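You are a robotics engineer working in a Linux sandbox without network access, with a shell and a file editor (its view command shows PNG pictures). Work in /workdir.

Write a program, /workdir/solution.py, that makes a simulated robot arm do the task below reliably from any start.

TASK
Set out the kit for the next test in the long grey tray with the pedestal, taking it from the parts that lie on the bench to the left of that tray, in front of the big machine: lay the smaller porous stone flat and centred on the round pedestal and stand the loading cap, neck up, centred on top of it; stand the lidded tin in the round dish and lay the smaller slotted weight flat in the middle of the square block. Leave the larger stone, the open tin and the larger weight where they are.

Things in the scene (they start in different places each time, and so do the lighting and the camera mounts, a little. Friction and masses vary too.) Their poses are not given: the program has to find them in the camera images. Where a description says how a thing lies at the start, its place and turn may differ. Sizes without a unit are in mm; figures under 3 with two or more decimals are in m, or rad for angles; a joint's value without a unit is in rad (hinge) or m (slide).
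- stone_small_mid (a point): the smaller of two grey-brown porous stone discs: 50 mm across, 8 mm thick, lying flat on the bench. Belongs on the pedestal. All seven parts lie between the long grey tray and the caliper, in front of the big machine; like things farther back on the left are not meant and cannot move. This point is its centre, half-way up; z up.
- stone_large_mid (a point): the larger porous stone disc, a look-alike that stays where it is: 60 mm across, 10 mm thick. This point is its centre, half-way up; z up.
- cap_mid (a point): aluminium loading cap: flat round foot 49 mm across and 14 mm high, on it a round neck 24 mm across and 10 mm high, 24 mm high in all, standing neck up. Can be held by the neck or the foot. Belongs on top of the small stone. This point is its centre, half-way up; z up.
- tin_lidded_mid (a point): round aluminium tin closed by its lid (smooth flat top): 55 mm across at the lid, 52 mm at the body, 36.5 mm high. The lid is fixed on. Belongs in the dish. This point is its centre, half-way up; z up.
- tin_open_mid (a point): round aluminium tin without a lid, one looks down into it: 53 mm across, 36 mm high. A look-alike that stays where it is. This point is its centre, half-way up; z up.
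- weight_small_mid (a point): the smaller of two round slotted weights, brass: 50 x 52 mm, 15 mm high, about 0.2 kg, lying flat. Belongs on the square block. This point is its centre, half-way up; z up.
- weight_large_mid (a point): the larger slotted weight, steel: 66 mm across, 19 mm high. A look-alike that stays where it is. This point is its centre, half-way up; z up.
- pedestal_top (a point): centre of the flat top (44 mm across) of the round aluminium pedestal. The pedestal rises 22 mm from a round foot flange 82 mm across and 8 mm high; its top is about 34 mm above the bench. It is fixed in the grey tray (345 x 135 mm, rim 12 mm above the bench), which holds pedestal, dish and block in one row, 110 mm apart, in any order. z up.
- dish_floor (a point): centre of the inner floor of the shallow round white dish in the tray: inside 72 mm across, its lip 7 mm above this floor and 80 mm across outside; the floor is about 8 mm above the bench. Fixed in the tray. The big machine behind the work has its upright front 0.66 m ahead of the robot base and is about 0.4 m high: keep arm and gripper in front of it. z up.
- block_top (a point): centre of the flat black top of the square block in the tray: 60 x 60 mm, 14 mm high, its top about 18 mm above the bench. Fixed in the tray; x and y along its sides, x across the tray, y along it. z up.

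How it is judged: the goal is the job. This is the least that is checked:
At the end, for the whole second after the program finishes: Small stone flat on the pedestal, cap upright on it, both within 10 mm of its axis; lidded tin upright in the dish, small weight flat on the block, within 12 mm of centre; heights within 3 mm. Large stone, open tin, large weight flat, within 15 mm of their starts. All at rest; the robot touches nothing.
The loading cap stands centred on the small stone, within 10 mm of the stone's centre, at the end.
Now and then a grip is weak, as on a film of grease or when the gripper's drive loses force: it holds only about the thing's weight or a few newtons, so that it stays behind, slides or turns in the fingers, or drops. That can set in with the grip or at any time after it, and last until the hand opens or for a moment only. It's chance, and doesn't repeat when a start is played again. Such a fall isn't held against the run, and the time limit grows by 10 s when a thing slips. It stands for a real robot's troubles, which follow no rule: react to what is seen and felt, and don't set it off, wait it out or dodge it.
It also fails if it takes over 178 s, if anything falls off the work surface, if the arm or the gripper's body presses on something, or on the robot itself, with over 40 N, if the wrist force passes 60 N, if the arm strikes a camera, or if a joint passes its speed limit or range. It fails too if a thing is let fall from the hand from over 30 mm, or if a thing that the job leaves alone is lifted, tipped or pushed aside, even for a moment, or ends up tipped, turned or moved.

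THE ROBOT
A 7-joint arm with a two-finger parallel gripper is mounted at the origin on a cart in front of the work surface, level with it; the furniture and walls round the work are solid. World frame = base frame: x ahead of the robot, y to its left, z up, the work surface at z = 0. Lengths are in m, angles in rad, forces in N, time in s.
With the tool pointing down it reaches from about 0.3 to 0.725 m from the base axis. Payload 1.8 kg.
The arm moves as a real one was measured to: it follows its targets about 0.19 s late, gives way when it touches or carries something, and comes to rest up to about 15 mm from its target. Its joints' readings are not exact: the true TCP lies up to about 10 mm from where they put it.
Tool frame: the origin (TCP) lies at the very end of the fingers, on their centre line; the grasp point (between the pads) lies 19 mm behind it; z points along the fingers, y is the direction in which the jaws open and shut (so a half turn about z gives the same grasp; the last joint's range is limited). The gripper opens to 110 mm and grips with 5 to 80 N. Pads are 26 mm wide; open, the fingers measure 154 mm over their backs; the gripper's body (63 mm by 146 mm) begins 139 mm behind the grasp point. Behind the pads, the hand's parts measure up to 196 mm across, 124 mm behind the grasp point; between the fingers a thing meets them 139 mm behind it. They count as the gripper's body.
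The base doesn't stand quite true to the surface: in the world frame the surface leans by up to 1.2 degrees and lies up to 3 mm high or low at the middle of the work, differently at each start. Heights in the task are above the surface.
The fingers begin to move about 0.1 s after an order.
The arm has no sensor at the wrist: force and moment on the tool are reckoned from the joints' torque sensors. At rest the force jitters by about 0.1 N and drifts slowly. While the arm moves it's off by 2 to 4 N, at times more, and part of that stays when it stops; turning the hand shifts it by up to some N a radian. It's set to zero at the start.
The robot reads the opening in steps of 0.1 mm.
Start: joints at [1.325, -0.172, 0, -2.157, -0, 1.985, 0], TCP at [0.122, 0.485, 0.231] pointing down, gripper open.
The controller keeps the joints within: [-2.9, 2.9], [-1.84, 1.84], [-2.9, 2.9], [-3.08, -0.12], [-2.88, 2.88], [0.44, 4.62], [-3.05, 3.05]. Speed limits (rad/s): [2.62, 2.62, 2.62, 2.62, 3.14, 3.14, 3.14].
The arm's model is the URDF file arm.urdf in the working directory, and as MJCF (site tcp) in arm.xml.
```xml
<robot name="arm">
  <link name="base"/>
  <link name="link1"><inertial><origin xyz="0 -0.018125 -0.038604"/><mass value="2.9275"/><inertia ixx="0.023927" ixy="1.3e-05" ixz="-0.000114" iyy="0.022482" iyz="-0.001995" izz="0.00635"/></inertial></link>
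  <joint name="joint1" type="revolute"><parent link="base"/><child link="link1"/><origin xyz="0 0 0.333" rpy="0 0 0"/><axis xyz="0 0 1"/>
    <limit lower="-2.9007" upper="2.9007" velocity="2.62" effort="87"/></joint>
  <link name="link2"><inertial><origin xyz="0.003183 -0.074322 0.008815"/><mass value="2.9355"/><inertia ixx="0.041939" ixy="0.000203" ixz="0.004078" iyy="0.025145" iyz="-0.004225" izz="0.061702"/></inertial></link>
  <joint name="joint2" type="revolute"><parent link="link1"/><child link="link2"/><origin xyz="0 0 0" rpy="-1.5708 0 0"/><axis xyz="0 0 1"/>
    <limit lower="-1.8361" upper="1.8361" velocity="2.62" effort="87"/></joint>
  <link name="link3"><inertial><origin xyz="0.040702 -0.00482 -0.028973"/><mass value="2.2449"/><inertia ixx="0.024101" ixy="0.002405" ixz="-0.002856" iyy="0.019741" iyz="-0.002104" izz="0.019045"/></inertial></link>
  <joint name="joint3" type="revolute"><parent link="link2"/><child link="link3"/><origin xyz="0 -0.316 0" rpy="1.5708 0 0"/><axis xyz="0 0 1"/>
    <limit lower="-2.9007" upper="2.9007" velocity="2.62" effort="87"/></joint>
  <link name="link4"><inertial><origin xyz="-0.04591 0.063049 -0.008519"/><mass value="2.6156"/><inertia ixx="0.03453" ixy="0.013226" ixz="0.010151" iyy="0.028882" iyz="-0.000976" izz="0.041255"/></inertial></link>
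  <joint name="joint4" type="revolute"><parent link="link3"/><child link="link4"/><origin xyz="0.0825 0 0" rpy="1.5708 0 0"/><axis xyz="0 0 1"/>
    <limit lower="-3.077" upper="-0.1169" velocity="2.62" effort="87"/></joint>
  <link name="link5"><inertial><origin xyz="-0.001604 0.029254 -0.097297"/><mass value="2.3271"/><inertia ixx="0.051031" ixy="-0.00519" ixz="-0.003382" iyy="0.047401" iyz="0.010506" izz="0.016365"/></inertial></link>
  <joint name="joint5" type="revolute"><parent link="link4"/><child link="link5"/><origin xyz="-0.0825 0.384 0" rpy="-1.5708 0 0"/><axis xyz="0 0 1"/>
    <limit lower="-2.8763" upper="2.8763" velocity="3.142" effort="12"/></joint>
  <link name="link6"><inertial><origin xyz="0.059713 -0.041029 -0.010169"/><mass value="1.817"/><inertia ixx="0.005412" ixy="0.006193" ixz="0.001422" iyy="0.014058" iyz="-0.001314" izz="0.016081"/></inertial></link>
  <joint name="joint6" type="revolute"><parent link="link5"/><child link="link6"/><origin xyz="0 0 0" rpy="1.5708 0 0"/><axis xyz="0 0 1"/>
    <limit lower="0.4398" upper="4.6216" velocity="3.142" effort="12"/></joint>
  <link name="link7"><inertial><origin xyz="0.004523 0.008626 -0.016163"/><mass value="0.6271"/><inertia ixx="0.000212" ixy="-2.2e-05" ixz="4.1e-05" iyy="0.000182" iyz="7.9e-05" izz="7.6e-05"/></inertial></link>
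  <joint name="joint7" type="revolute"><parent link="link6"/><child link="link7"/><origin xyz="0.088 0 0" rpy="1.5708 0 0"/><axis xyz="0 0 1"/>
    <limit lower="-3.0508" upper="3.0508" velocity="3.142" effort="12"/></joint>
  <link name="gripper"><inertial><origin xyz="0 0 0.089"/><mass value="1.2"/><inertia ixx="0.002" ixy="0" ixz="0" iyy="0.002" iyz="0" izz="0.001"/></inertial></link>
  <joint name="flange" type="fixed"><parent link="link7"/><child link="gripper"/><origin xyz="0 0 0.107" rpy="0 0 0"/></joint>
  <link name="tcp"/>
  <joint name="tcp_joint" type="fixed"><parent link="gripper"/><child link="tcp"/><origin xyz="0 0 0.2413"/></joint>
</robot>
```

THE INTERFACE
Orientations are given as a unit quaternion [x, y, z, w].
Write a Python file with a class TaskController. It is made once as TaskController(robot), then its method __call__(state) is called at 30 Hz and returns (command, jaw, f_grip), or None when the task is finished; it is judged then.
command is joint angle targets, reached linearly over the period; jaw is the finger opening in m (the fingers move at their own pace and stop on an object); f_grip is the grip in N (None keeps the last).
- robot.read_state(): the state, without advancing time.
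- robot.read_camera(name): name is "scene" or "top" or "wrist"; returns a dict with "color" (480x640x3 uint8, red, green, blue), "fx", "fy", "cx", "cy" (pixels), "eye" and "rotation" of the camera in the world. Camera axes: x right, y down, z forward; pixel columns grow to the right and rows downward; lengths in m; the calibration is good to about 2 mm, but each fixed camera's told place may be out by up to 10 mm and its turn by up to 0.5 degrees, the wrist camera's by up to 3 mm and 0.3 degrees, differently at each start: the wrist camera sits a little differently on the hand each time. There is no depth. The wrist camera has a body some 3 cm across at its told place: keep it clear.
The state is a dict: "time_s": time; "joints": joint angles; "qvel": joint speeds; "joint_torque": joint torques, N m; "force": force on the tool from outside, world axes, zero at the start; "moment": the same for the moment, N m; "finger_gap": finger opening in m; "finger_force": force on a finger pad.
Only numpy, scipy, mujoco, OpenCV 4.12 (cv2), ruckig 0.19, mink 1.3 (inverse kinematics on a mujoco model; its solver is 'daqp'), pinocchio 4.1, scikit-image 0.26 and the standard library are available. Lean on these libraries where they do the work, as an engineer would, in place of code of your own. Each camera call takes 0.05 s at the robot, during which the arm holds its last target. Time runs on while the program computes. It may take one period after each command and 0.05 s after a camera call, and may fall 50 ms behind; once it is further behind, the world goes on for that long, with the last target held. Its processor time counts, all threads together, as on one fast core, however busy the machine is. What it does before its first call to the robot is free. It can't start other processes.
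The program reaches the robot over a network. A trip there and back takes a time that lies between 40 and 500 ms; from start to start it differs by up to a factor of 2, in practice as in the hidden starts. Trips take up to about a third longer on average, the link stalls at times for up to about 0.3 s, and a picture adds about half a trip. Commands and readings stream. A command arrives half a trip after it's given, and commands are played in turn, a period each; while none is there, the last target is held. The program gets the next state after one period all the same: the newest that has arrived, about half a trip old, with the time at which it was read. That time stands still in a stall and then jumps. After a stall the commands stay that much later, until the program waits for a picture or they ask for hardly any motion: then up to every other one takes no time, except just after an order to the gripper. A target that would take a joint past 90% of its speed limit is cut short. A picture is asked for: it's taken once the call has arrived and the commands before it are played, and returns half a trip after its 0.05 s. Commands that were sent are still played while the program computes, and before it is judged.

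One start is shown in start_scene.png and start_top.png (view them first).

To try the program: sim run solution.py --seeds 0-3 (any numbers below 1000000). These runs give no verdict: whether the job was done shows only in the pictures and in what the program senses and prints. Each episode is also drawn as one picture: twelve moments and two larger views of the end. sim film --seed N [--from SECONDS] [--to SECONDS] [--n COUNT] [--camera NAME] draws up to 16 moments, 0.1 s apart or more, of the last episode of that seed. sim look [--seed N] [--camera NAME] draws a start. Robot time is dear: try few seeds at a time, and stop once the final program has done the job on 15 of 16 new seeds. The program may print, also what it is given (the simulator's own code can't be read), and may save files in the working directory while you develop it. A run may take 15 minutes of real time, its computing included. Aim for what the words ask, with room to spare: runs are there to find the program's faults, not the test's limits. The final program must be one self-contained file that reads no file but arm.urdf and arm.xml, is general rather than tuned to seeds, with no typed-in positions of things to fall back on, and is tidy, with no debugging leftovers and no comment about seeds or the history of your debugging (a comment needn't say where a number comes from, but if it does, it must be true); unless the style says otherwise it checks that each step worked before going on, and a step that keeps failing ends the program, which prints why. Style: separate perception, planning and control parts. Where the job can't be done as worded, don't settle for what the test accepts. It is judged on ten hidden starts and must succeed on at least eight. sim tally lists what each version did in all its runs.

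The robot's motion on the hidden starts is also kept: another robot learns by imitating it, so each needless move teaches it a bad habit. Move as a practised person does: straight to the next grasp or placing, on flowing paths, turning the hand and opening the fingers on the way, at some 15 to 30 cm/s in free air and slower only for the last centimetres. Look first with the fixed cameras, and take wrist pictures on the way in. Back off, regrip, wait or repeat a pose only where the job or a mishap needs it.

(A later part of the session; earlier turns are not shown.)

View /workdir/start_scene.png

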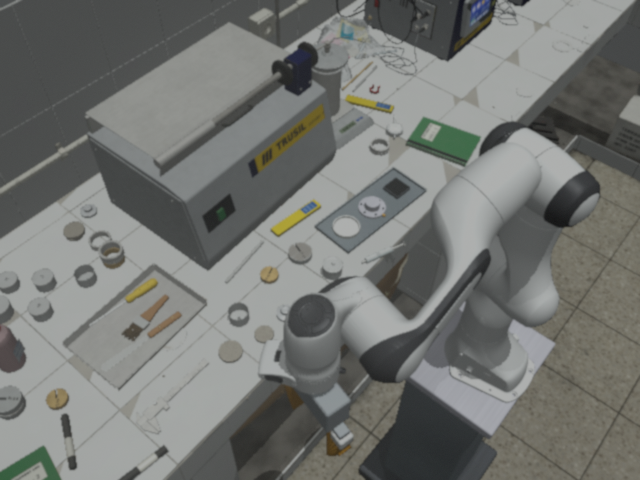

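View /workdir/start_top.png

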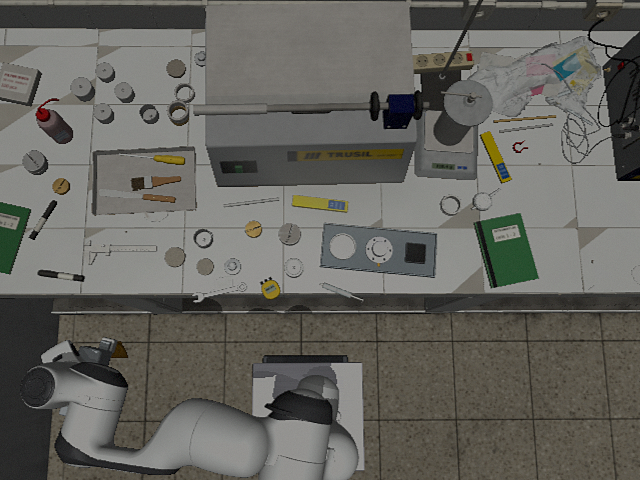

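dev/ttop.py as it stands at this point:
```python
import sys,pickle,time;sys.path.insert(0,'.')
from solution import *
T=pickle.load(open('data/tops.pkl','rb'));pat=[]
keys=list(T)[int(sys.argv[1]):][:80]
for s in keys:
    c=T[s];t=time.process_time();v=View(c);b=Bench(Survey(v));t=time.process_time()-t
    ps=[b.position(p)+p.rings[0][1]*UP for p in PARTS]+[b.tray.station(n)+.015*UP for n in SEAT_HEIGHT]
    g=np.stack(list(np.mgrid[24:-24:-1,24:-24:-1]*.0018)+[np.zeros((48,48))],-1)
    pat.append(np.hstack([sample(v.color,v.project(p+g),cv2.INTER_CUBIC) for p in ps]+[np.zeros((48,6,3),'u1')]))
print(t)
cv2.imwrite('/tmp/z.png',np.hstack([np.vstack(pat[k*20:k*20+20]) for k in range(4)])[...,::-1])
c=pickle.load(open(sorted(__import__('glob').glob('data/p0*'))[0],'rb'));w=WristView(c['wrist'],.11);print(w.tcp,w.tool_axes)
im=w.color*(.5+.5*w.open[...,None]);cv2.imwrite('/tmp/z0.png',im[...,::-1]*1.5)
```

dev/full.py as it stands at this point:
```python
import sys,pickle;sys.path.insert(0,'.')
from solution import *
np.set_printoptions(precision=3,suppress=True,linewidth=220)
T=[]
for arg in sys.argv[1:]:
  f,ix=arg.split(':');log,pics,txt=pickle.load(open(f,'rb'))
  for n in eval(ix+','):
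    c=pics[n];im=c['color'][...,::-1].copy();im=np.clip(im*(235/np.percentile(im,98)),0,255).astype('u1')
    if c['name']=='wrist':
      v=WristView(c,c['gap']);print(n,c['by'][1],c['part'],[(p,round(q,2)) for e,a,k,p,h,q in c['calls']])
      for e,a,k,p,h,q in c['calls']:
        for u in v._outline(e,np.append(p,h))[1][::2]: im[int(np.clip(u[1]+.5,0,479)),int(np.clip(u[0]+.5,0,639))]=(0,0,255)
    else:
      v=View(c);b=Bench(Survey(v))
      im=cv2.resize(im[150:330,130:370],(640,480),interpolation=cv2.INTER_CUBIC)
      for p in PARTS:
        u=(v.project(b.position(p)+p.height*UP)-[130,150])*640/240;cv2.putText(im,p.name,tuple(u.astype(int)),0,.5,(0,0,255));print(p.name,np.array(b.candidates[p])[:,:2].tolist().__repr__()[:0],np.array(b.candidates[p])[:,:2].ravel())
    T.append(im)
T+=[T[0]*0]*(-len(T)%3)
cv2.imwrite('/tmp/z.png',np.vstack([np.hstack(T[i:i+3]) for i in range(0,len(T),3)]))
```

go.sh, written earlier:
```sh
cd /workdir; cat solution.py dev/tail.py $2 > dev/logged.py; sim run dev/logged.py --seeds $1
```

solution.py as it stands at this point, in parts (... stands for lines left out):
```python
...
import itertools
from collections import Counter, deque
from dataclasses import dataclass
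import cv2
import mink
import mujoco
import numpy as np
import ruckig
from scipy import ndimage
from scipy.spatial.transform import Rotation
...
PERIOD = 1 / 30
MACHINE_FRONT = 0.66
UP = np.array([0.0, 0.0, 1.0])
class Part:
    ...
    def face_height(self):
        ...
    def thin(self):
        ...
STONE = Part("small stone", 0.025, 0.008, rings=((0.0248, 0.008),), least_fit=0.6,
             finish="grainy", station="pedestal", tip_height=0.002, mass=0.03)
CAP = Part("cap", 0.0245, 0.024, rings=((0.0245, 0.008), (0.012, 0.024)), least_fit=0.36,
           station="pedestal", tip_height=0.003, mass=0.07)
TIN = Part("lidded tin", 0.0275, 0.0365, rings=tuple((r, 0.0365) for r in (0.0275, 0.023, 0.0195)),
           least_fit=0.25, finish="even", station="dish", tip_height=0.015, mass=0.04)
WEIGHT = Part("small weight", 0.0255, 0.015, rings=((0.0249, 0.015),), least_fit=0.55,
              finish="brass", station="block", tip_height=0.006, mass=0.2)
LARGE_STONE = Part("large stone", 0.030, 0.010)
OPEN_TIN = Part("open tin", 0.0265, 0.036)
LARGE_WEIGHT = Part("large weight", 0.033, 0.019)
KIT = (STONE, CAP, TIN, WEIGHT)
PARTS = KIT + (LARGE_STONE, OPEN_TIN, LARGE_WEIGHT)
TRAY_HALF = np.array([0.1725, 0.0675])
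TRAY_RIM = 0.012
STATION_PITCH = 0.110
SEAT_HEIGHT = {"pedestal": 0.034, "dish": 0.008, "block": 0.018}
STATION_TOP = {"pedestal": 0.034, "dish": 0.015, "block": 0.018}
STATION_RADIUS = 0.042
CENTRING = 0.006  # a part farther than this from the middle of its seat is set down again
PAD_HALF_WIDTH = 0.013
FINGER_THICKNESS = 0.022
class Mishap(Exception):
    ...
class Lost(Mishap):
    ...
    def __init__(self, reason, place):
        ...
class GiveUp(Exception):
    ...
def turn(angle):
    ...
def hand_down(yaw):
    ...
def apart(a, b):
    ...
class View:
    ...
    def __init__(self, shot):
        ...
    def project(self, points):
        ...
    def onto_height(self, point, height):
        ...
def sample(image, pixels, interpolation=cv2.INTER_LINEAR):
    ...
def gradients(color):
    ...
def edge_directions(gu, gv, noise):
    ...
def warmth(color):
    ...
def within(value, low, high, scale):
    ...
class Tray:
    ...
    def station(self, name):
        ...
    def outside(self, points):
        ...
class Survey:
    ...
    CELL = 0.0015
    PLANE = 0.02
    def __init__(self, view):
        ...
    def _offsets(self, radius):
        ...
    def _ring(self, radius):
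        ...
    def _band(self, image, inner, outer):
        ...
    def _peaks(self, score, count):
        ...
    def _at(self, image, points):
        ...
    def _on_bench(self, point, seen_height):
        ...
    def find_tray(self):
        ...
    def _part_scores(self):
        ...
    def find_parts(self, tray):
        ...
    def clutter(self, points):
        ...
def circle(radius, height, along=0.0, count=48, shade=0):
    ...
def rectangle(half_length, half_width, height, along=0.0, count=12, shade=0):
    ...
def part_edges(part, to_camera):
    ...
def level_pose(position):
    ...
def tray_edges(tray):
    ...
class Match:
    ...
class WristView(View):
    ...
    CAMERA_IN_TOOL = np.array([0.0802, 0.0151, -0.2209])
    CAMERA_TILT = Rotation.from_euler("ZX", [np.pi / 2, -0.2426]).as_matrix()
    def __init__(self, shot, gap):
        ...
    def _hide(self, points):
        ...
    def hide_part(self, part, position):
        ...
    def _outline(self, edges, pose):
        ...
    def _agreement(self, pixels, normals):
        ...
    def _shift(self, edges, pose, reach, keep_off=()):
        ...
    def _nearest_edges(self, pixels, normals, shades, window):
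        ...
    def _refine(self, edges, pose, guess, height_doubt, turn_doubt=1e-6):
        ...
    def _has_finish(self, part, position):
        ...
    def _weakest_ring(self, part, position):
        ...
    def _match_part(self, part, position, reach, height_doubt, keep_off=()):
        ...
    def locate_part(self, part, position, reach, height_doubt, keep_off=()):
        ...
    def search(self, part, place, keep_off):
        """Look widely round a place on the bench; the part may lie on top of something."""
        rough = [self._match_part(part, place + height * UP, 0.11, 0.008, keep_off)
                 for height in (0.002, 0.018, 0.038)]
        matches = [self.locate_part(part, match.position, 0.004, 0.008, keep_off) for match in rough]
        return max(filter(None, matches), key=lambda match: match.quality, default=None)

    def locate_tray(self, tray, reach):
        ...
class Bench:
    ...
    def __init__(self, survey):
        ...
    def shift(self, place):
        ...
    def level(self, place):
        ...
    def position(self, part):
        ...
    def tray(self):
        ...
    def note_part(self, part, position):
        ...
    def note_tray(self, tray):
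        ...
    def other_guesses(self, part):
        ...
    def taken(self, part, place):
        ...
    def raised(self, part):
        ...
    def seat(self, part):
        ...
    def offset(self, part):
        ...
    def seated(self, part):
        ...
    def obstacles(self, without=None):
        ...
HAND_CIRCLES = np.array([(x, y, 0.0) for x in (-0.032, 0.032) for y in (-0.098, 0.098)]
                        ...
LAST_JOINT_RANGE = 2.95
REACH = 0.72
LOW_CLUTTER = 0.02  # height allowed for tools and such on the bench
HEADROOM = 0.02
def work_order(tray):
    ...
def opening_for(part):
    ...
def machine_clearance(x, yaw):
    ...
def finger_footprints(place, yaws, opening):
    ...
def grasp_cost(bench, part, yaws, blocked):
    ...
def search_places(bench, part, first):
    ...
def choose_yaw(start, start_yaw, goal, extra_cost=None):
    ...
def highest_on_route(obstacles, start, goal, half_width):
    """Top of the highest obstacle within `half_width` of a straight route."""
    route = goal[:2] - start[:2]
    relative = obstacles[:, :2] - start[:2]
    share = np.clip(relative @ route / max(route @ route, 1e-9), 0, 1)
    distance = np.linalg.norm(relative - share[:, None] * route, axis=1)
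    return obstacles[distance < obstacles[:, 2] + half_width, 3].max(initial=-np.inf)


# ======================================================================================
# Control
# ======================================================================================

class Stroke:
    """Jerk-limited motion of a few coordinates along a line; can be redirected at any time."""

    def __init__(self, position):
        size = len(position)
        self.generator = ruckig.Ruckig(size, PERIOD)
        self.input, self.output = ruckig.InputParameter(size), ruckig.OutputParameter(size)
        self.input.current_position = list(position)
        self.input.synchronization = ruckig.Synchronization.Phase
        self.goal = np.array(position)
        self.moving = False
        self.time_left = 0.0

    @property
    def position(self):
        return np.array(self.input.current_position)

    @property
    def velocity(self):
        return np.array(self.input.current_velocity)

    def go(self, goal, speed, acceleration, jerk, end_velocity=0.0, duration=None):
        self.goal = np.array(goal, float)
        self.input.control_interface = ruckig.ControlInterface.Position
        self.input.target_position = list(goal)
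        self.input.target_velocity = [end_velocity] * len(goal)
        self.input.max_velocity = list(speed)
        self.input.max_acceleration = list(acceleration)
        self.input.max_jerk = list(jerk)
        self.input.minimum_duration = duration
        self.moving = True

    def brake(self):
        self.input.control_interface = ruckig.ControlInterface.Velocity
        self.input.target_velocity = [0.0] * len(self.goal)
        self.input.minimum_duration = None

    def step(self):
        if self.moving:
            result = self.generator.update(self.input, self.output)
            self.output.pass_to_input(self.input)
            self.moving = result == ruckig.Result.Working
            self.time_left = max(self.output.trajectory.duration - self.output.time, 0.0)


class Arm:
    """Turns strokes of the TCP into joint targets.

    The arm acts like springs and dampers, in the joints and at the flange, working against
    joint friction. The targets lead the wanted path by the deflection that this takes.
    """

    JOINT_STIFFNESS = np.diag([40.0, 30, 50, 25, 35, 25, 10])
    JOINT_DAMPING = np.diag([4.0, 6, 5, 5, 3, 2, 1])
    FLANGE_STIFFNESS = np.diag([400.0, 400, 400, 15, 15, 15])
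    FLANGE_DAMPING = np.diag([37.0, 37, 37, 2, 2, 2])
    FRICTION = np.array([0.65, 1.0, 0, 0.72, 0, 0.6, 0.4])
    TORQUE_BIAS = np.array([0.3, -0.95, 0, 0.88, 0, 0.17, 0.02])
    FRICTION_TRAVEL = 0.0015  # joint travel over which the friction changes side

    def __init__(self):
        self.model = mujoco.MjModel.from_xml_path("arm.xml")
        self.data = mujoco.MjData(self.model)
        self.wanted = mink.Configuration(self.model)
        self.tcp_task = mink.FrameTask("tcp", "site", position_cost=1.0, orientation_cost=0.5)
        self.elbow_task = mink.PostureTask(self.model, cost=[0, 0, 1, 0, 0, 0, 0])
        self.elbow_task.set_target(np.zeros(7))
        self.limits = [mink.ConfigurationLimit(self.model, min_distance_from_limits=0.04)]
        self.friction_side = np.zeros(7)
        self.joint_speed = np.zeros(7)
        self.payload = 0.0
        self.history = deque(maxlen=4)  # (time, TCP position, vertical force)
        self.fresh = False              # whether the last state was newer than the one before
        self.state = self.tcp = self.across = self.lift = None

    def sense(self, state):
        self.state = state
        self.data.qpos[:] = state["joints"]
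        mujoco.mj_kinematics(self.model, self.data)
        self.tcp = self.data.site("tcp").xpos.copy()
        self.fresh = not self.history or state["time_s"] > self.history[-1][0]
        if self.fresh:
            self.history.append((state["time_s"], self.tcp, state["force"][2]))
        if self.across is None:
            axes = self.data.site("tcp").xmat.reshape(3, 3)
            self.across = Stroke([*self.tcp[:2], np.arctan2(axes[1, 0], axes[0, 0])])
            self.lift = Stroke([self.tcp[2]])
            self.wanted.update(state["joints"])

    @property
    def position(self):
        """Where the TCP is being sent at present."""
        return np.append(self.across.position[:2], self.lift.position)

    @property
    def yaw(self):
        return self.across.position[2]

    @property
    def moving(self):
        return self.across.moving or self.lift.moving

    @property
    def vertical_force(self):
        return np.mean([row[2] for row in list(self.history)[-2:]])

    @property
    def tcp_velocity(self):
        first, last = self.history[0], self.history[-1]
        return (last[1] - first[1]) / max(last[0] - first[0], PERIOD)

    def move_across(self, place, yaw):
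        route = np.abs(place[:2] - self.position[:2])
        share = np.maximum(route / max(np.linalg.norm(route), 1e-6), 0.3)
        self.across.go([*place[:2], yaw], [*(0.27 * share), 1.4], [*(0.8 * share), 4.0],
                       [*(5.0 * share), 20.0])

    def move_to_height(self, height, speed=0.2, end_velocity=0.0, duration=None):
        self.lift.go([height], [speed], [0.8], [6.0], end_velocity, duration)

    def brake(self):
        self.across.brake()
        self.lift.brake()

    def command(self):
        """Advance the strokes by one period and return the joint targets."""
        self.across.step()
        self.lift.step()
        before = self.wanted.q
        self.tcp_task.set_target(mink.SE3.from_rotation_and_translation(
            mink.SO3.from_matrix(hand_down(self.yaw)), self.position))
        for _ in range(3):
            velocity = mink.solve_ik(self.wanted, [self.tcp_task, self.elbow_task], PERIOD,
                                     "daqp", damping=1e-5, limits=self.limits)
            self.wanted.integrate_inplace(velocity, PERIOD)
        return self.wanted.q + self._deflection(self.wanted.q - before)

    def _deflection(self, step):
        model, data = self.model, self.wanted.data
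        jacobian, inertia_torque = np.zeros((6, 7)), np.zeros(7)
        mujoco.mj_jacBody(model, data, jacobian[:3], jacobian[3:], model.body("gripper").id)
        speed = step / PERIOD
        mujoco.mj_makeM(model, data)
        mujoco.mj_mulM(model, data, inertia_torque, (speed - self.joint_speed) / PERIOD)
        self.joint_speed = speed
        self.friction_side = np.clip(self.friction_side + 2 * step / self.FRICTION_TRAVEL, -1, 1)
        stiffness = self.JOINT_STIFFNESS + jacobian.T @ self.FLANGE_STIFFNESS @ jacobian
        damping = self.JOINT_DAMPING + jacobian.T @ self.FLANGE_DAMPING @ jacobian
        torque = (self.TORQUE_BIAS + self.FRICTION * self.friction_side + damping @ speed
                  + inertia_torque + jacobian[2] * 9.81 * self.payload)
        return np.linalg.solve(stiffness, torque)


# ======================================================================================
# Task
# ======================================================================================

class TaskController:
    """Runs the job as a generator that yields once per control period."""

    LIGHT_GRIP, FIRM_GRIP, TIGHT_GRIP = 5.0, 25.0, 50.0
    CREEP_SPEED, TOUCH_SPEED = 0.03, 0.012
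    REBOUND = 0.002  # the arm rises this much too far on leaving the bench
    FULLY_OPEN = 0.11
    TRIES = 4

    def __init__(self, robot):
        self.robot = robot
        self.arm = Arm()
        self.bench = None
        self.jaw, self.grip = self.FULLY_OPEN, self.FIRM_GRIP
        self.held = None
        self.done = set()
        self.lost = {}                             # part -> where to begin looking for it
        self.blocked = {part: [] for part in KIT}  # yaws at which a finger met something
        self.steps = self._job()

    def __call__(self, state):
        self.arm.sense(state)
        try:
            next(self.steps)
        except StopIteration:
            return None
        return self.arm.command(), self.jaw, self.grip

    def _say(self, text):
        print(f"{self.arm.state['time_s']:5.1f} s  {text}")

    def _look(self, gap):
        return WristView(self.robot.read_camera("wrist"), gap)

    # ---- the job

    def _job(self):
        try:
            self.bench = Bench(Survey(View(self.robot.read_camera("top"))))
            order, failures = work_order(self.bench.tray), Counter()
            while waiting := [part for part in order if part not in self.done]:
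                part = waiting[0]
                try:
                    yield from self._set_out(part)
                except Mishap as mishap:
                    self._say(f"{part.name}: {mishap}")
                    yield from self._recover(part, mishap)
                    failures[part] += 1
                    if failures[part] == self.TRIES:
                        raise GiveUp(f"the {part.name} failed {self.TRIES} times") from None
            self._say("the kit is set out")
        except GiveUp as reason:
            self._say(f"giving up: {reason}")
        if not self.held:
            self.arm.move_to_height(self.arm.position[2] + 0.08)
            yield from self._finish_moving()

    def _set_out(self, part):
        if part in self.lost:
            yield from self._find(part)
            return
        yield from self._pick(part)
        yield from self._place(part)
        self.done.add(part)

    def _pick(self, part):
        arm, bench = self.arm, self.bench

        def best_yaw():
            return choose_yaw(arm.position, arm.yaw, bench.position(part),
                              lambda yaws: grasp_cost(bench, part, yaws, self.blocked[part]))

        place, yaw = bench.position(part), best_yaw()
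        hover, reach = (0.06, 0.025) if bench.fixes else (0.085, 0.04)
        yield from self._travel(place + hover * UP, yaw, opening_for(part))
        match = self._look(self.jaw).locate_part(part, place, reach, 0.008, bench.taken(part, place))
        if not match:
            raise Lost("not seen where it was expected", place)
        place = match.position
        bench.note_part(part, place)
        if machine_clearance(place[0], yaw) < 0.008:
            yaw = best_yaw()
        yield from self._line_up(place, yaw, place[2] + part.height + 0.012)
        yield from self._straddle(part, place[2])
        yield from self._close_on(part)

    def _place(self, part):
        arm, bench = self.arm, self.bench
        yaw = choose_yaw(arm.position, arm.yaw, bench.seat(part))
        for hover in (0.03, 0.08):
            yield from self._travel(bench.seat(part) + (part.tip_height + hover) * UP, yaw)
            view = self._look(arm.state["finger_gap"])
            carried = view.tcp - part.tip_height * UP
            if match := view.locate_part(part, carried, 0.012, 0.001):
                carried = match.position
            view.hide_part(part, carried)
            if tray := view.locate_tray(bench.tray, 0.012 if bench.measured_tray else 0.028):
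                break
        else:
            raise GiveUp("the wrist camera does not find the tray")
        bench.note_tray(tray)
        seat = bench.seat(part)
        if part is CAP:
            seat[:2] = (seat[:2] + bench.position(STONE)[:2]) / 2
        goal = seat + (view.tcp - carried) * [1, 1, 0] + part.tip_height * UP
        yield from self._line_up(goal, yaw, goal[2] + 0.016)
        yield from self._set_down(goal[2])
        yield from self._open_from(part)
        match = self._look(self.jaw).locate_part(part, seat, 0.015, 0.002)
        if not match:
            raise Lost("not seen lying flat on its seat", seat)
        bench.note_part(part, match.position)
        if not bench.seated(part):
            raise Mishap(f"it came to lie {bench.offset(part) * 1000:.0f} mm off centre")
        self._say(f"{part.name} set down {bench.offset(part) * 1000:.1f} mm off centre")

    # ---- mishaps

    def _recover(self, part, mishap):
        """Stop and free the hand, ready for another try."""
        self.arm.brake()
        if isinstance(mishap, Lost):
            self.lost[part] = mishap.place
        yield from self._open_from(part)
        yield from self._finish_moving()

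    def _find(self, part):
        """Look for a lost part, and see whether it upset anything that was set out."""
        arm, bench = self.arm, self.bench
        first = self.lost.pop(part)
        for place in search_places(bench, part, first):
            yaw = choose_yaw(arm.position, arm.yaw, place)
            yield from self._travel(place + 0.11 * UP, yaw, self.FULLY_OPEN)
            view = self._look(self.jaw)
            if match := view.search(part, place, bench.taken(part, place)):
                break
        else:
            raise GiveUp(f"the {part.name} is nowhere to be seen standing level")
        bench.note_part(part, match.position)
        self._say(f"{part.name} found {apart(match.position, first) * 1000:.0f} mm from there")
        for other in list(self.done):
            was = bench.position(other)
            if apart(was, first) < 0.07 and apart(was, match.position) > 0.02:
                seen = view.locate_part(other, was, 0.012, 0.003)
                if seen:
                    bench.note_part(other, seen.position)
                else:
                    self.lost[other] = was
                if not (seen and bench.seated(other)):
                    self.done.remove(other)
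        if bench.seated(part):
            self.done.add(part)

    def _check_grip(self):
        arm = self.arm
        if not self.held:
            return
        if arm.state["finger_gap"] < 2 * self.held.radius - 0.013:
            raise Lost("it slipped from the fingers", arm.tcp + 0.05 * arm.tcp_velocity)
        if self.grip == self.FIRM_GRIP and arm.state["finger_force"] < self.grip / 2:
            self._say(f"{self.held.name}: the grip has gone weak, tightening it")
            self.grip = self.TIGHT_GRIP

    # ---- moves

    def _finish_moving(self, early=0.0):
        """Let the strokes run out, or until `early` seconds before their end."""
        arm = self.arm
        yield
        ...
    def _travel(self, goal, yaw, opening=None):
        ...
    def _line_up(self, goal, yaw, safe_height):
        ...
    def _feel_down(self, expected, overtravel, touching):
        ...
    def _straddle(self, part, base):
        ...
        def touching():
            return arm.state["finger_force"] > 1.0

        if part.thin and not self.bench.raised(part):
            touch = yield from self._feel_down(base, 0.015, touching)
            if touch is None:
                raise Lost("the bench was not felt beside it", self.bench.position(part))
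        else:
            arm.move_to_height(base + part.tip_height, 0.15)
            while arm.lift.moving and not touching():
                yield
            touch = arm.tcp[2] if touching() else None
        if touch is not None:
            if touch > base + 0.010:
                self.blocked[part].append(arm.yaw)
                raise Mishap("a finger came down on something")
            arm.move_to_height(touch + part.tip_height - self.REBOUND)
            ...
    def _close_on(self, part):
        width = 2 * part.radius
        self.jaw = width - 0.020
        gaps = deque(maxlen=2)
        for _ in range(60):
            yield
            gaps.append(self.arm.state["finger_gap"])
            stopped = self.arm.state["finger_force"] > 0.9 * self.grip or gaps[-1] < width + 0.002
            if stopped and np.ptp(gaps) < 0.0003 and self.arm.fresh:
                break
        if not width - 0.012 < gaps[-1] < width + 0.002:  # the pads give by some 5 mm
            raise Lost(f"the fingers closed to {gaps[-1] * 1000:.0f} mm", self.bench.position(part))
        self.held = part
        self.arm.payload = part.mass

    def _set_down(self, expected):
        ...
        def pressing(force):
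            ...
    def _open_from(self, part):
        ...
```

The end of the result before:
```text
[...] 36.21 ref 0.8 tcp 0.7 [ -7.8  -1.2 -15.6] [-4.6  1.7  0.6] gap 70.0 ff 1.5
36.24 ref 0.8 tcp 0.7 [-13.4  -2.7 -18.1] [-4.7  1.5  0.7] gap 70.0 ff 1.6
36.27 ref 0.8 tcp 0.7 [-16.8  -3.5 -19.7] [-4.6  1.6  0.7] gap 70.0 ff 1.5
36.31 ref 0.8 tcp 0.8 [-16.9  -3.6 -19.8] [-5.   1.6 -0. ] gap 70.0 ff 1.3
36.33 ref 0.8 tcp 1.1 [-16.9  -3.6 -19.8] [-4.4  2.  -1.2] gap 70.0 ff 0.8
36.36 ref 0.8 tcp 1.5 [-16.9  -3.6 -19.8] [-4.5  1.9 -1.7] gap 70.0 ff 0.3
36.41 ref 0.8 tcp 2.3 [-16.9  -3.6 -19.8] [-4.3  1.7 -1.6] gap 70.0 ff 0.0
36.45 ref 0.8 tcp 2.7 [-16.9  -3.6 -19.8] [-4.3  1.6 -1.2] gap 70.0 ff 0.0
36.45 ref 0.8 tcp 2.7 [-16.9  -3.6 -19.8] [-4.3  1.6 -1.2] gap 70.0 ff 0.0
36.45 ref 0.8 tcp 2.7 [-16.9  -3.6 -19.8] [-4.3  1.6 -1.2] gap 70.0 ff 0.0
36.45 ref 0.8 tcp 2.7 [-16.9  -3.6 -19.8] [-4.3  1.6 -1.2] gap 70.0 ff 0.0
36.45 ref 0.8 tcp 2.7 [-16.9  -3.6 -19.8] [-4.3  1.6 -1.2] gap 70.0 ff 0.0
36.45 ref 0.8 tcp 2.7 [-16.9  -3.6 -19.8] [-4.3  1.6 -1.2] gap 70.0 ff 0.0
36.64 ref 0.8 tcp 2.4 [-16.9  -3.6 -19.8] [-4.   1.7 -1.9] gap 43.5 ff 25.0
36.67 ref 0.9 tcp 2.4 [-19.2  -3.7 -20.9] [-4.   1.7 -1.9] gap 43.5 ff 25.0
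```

```bash
cd /workdir; cat > dev/rest.py <<'E'
import sys,pickle,glob;sys.path.insert(0,'.')
from solution import *
np.set_printoptions(precision=2,suppress=True,linewidth=220)
A=Arm();R=[]
for f in sys.argv[1:]:
    log,pics,txt=pickle.load(open(f,'rb'))
    idx=[i-1 for i in range(1,len(log)) if log[i]['held'] and not log[i-1]['held']]
    for i in idx:
        l=log[i];A.wanted.update(l['qr']);J=np.zeros((6,7));mujoco.mj_jacBody(A.model,A.wanted.data,J[:3],J[3:],A.model.body('gripper').id)
        K=A.JOINT_STIFFNESS+J.T@A.FLANGE_STIFFNESS@J;ff=K@(l['u']-l['qr']);R.append((ff,K@(l['u']-l['joints']),np.full(7,(l['tcp']-l['ref'])[2]*1e3)))
R=np.array(R)
for j in (0,1,3,5,6):
    side=(R[:,0,j]-A.TORQUE_BIAS[j])/A.FRICTION[j]
    for sg in (1,-1):
        m=side*sg>.9
        if m.any(): print(j+1,sg,m.sum(),'ff %.2f'%R[m,0,j].mean(),'real',np.percentile(R[m,1,j],[10,50,90]),'zerr',np.percentile(R[m,2,0],[10,50,90]))
E
python dev/rest.py data/r_2151* data/r_2154* data/r_2153* data/r_2148*
```

```text
1 1 19 ff 0.95 real [0.94 1.04 1.17] zerr [-0.7   0.68  2.42]
1 -1 19 ff -0.35 real [-0.31 -0.22 -0.1 ] zerr [-0.79  0.41  2.52]
2 1 28 ff 0.05 real [-0.25 -0.09  0.17] zerr [-0.92 -0.44  0.41]
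2 -1 20 ff -1.95 real [-1.6  -1.38 -1.18] zerr [1.22 1.97 2.9 ]
4 -1 28 ff 0.16 real [-0.06  0.06  0.18] zerr [-0.92 -0.44  0.41]
6 1 28 ff 0.77 real [0.67 0.73 0.77] zerr [-0.92 -0.44  0.41]
6 -1 20 ff -0.43 real [-0.46 -0.42 -0.34] zerr [1.22 1.97 2.9 ]
7 1 20 ff 0.42 real [0.38 0.41 0.41] zerr [-0.81  0.43  2.38]
7 -1 20 ff -0.38 real [-0.38 -0.38 -0.34] zerr [-0.77  0.83  2.55]
```

```bash
cd /workdir; python - <<'E'
s=open('solution.py').read()
def rep(a,b,n=1):
    global s
    assert s.count(a)>=1,a
    s=s.replace(a,b)
def block(start,end,new):
    global s
    a=s.index(start);b=s.index(end,a) if end else len(s);s=s[:a]+new+s[b:]
rep('[0.65, 1.0, 0, 0.72, 0, 0.6, 0.4]','[0.63, 0.72, 0, 0.74, 0, 0.58, 0.4]')
rep('[0.3, -0.95, 0, 0.88, 0, 0.17, 0.02]','[0.4, -0.77, 0, 0.82, 0, 0.16, 0.02]')
rep("LIGHT_GRIP, FIRM_GRIP, TIGHT_GRIP = 5.0, 25.0, 50.0","LIGHT_GRIP, FIRM_GRIP = 5.0, 25.0")
rep("REBOUND = 0.002  # the arm rises this much too far on leaving the bench","TOUCH_ALLOWANCE = 0.002  # the lower fingertip touches first, and the arm lifts off a little far")
rep("self.REBOUND","self.TOUCH_ALLOWANCE")
rep("TRIES = 4","TRIES = 5")
block('    def _check_grip','    # ---- moves','''    def _check_grip(self):
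        arm = self.arm
        if self.held and arm.state["finger_gap"] < 2 * self.held.radius - self.GREATEST_GIVE:
            raise Lost("it slipped from the fingers", arm.tcp + 0.05 * arm.tcp_velocity)

''')
rep("    FULLY_OPEN = 0.11\n","    GREATEST_GIVE = 0.015    # how far the pads may close below a held part's width\n    FULLY_OPEN = 0.11\n")
rep("self.jaw = width - 0.020","self.jaw = width - self.GREATEST_GIVE - 0.008")
rep("if not width - 0.012 < gaps[-1] < width + 0.002:  # the pads give by some 5 mm","if not width - self.GREATEST_GIVE < gaps[-1] < width + 0.002:")
rep('''        return max(filter(None, matches), key=lambda match: match.quality, default=None)''','''        sure = [match for match in matches if match and match.quality > 0.52]
        return max(sure, key=lambda match: match.quality, default=None)''')
rep('''        if bench.seated(part):
            self.done.add(part)
''','''        if bench.seated(part):
            self._say(f"{part.name} lies on its seat, {bench.offset(part) * 1000:.1f} mm off centre")
            self.done.add(part)
''')
rep('found {apart(match.position, first) * 1000:.0f} mm from there','found again')
import re
s=re.sub(r'\n +self\.dbg = .*','',s)
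open('solution.py','w').write(s)
E
bash dev/go.sh 111; bash dev/go.sh 156; bash dev/go.sh 151;  bash dev/go.sh 106
```

```bash
cd /workdir; for s in $(seq 180 259); do f=$(sim look --seed $s --camera top | sed 's/picture: //'); mv $f looks/top_$s.png; done; python dev/reg.py; python dev/ttop.py 80 2>/dev/null | head -1
```

View /tmp/z.png

```text
seed 111: ran (35.04 s, 3.57 s of it while the program computed)
  peaks (forces smoothed over 0.04 s; joint_speed as a share of its limit): {'wrist_N': 6.88, 'joint_speed': 0.35}
  printed:
     10.3 s  small stone set down 1.2 mm off centre
     13.5 s  cap: not seen where it was expected
     16.3 s  cap found again
     17.4 s  cap: not seen where it was expected
     23.5 s  cap found again
     27.9 s  cap: the bench was not felt beside it
     29.0 s  cap found again
     30.2 s  cap: not seen where it was expected
     31.1 s  cap found again
     32.3 s  cap: not seen where it was expected
     32.8 s  giving up: the cap failed 5 times
    data/r_215566935.pkl
seed 111 drawn, picture: /workdir/pics/film_22_111.png
1 run
seed 156: ran (41.3 s, 0.41 s of it while the program computed)
  peaks (forces smoothed over 0.04 s; joint_speed as a share of its limit): {'wrist_N': 8.59, 'joint_speed': 0.24}
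  printed:
     10.4 s  lidded tin set down 0.4 mm off centre
     18.8 s  small stone set down 2.4 mm off centre
     28.3 s  cap set down 2.2 mm off centre
     38.7 s  small weight set down 0.6 mm off centre
     38.7 s  the kit is set out
    data/r_215605553.pkl
seed 156 drawn, picture: /workdir/pics/film_23_156.png
1 run
seed 151: ran (39.64 s, 0.42 s of it while the program computed)
  peaks (forces smoothed over 0.04 s; joint_speed as a share of its limit): {'wrist_N': 6.78, 'joint_speed': 0.36}
  printed:
      9.8 s  lidded tin set down 4.1 mm off centre
     20.5 s  small stone set down 0.7 mm off centre
     29.0 s  cap set down 1.7 mm off centre
     37.0 s  small weight set down 2.5 mm off centre
     37.0 s  the kit is set out
    data/r_215638505.pkl
seed 151 drawn, picture: /workdir/pics/film_24_151.png
1 run
seed 106: ran (45.87 s, 0.68 s of it while the program computed)
  peaks (forces smoothed over 0.04 s; joint_speed as a share of its limit): {'wrist_N': 8.35, 'joint_speed': 0.45}
  printed:
     11.7 s  lidded tin set down 1.5 mm off centre
     23.4 s  small stone set down 1.3 mm off centre
     31.0 s  cap set down 1.9 mm off centre
     35.1 s  small weight: it slipped from the fingers
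     36.8 s  small weight found again
     43.3 s  small weight set down 0.8 mm off centre
     43.3 s  the kit is set out
    data/r_215680942.pkl
seed 106 drawn, picture: /workdir/pics/film_25_106.png
1 run
```

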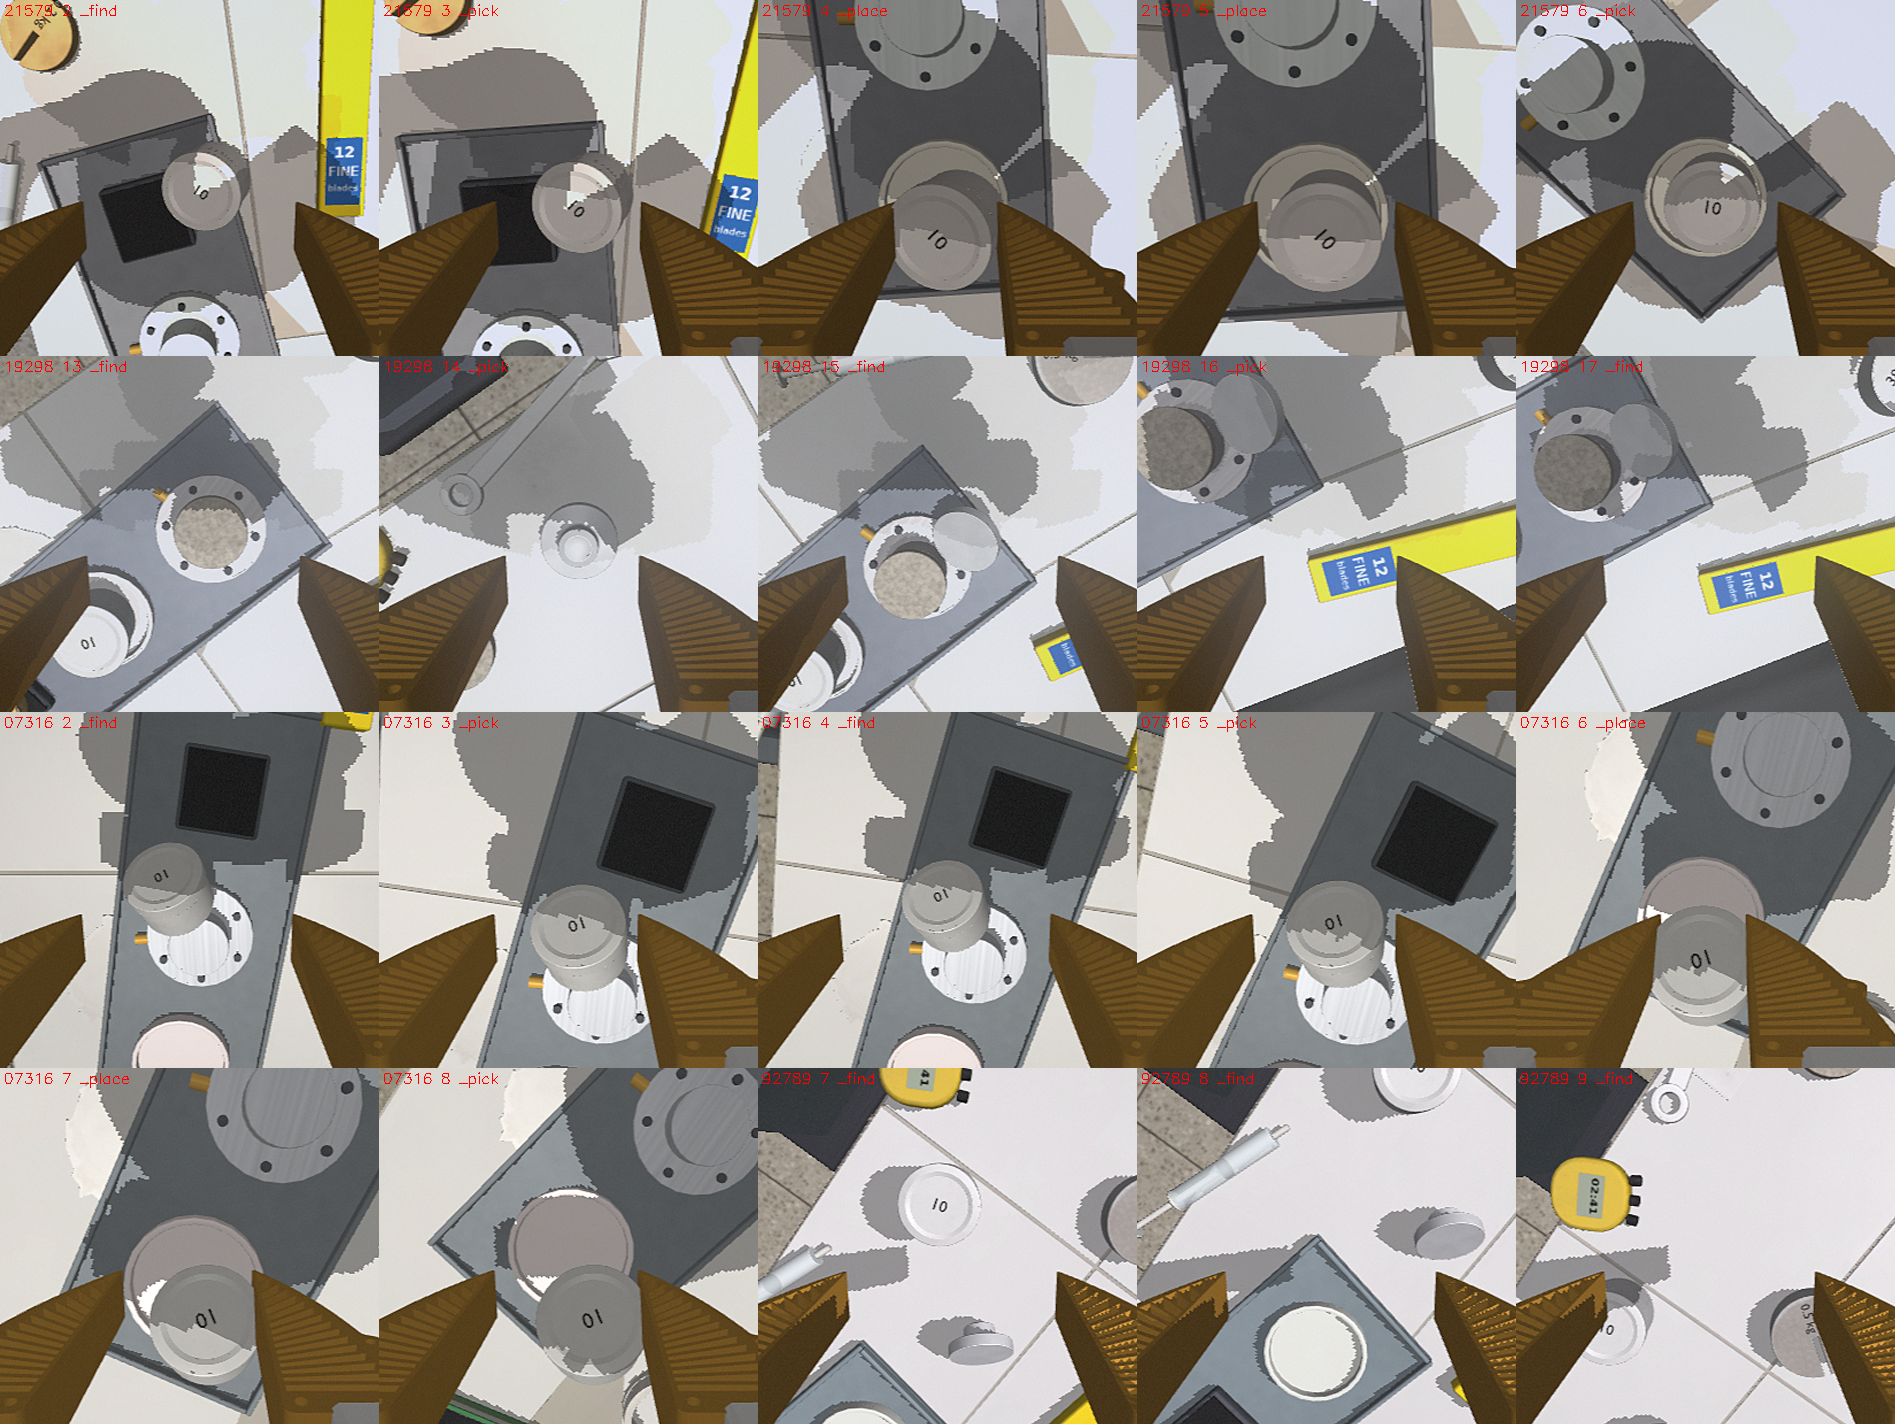

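```bash
cd /workdir; python dev/ttop.py 80 2>&1 | tail -5; cp /tmp/z.png /tmp/z1.png; python dev/full.py data/r_215566935.pkl:0,4,5,6,7,8,9,10,11 | cut -c1-420
```

View /tmp/z.png

```text
Traceback (most recent call last):
  File "/workdir/dev/ttop.py", line 7, in <module>
    ps=[b.position(p)+p.rings[0][1]*UP for p in PARTS]+[b.tray.station(n)+.015*UP for n in SEAT_HEIGHT]
                      ~~~~~~~^^^
IndexError: tuple index out of range
small stone  [ 0.443  0.354  0.518  0.036  0.45   0.277  0.586 -0.091]
cap  [0.375 0.181 0.446 0.276 0.426 0.033 0.55  0.157]
lidded tin  [0.445 0.271 0.583 0.148 0.543 0.15  0.476 0.27 ]
small weight  [0.449 0.154 0.362 0.096 0.442 0.353 0.451 0.276]
large stone  [ 0.519  0.025  0.448  0.353  0.584 -0.088  0.628  0.485]
open tin  [0.543 0.151 0.583 0.148 0.446 0.272 0.477 0.27 ]
large weight  [0.539 0.265 0.519 0.025 0.447 0.343 0.446 0.276]
4 _pick cap [(array([ 0.378,  0.196, -0.005]), 0.32)]
5 _find cap [(array([0.364, 0.104, 0.011]), 0.43), (array([0.37 , 0.115, 0.028]), 0.59), (array([0.369, 0.127, 0.048]), 0.6), (array([0.364, 0.105, 0.014]), 0.42), (array([0.369, 0.123, 0.037]), 0.53), (array([0.369, 0.127, 0.048]), 0.62)]
6 _find cap [(array([0.454, 0.278, 0.006]), 0.55), (array([0.457, 0.283, 0.021]), 0.59), (array([0.455, 0.288, 0.039]), 0.65), (array([0.454, 0.279, 0.006]), 0.55), (array([0.457, 0.283, 0.023]), 0.59), (array([0.455, 0.288, 0.039]), 0.64)]
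7 _pick cap [(array([0.455, 0.288, 0.038]), 0.62)]
8 _find cap [(array([0.454, 0.279, 0.006]), 0.55), (array([0.457, 0.284, 0.022]), 0.59), (array([0.454, 0.289, 0.039]), 0.63), (array([0.454, 0.279, 0.006]), 0.54), (array([0.457, 0.285, 0.023]), 0.6), (array([0.454, 0.289, 0.039]), 0.63)]
9 _find cap [(array([0.372, 0.104, 0.004]), 0.51), (array([0.37 , 0.111, 0.018]), 0.64), (array([0.38 , 0.127, 0.05 ]), 0.61), (array([0.372, 0.104, 0.003]), 0.52), (array([0.372, 0.113, 0.023]), 0.64), (array([0.38 , 0.127, 0.052]), 0.53)]
10 _find cap [(array([0.453, 0.294, 0.013]), 0.34), (array([0.452, 0.304, 0.027]), 0.41), (array([0.456, 0.29 , 0.036]), 0.55), (array([0.453, 0.299, 0.016]), 0.3), (array([0.452, 0.305, 0.029]), 0.41), (array([0.456, 0.288, 0.033]), 0.57)]
11 _find cap [(array([ 0.461,  0.285, -0.002]), 0.56), (array([0.46 , 0.282, 0.009]), 0.65), (array([0.454, 0.29 , 0.033]), 0.68), (array([ 0.463,  0.285, -0.   ]), 0.7), (array([0.461, 0.281, 0.006]), 0.66), (array([0.454, 0.289, 0.032]), 0.68)]
```

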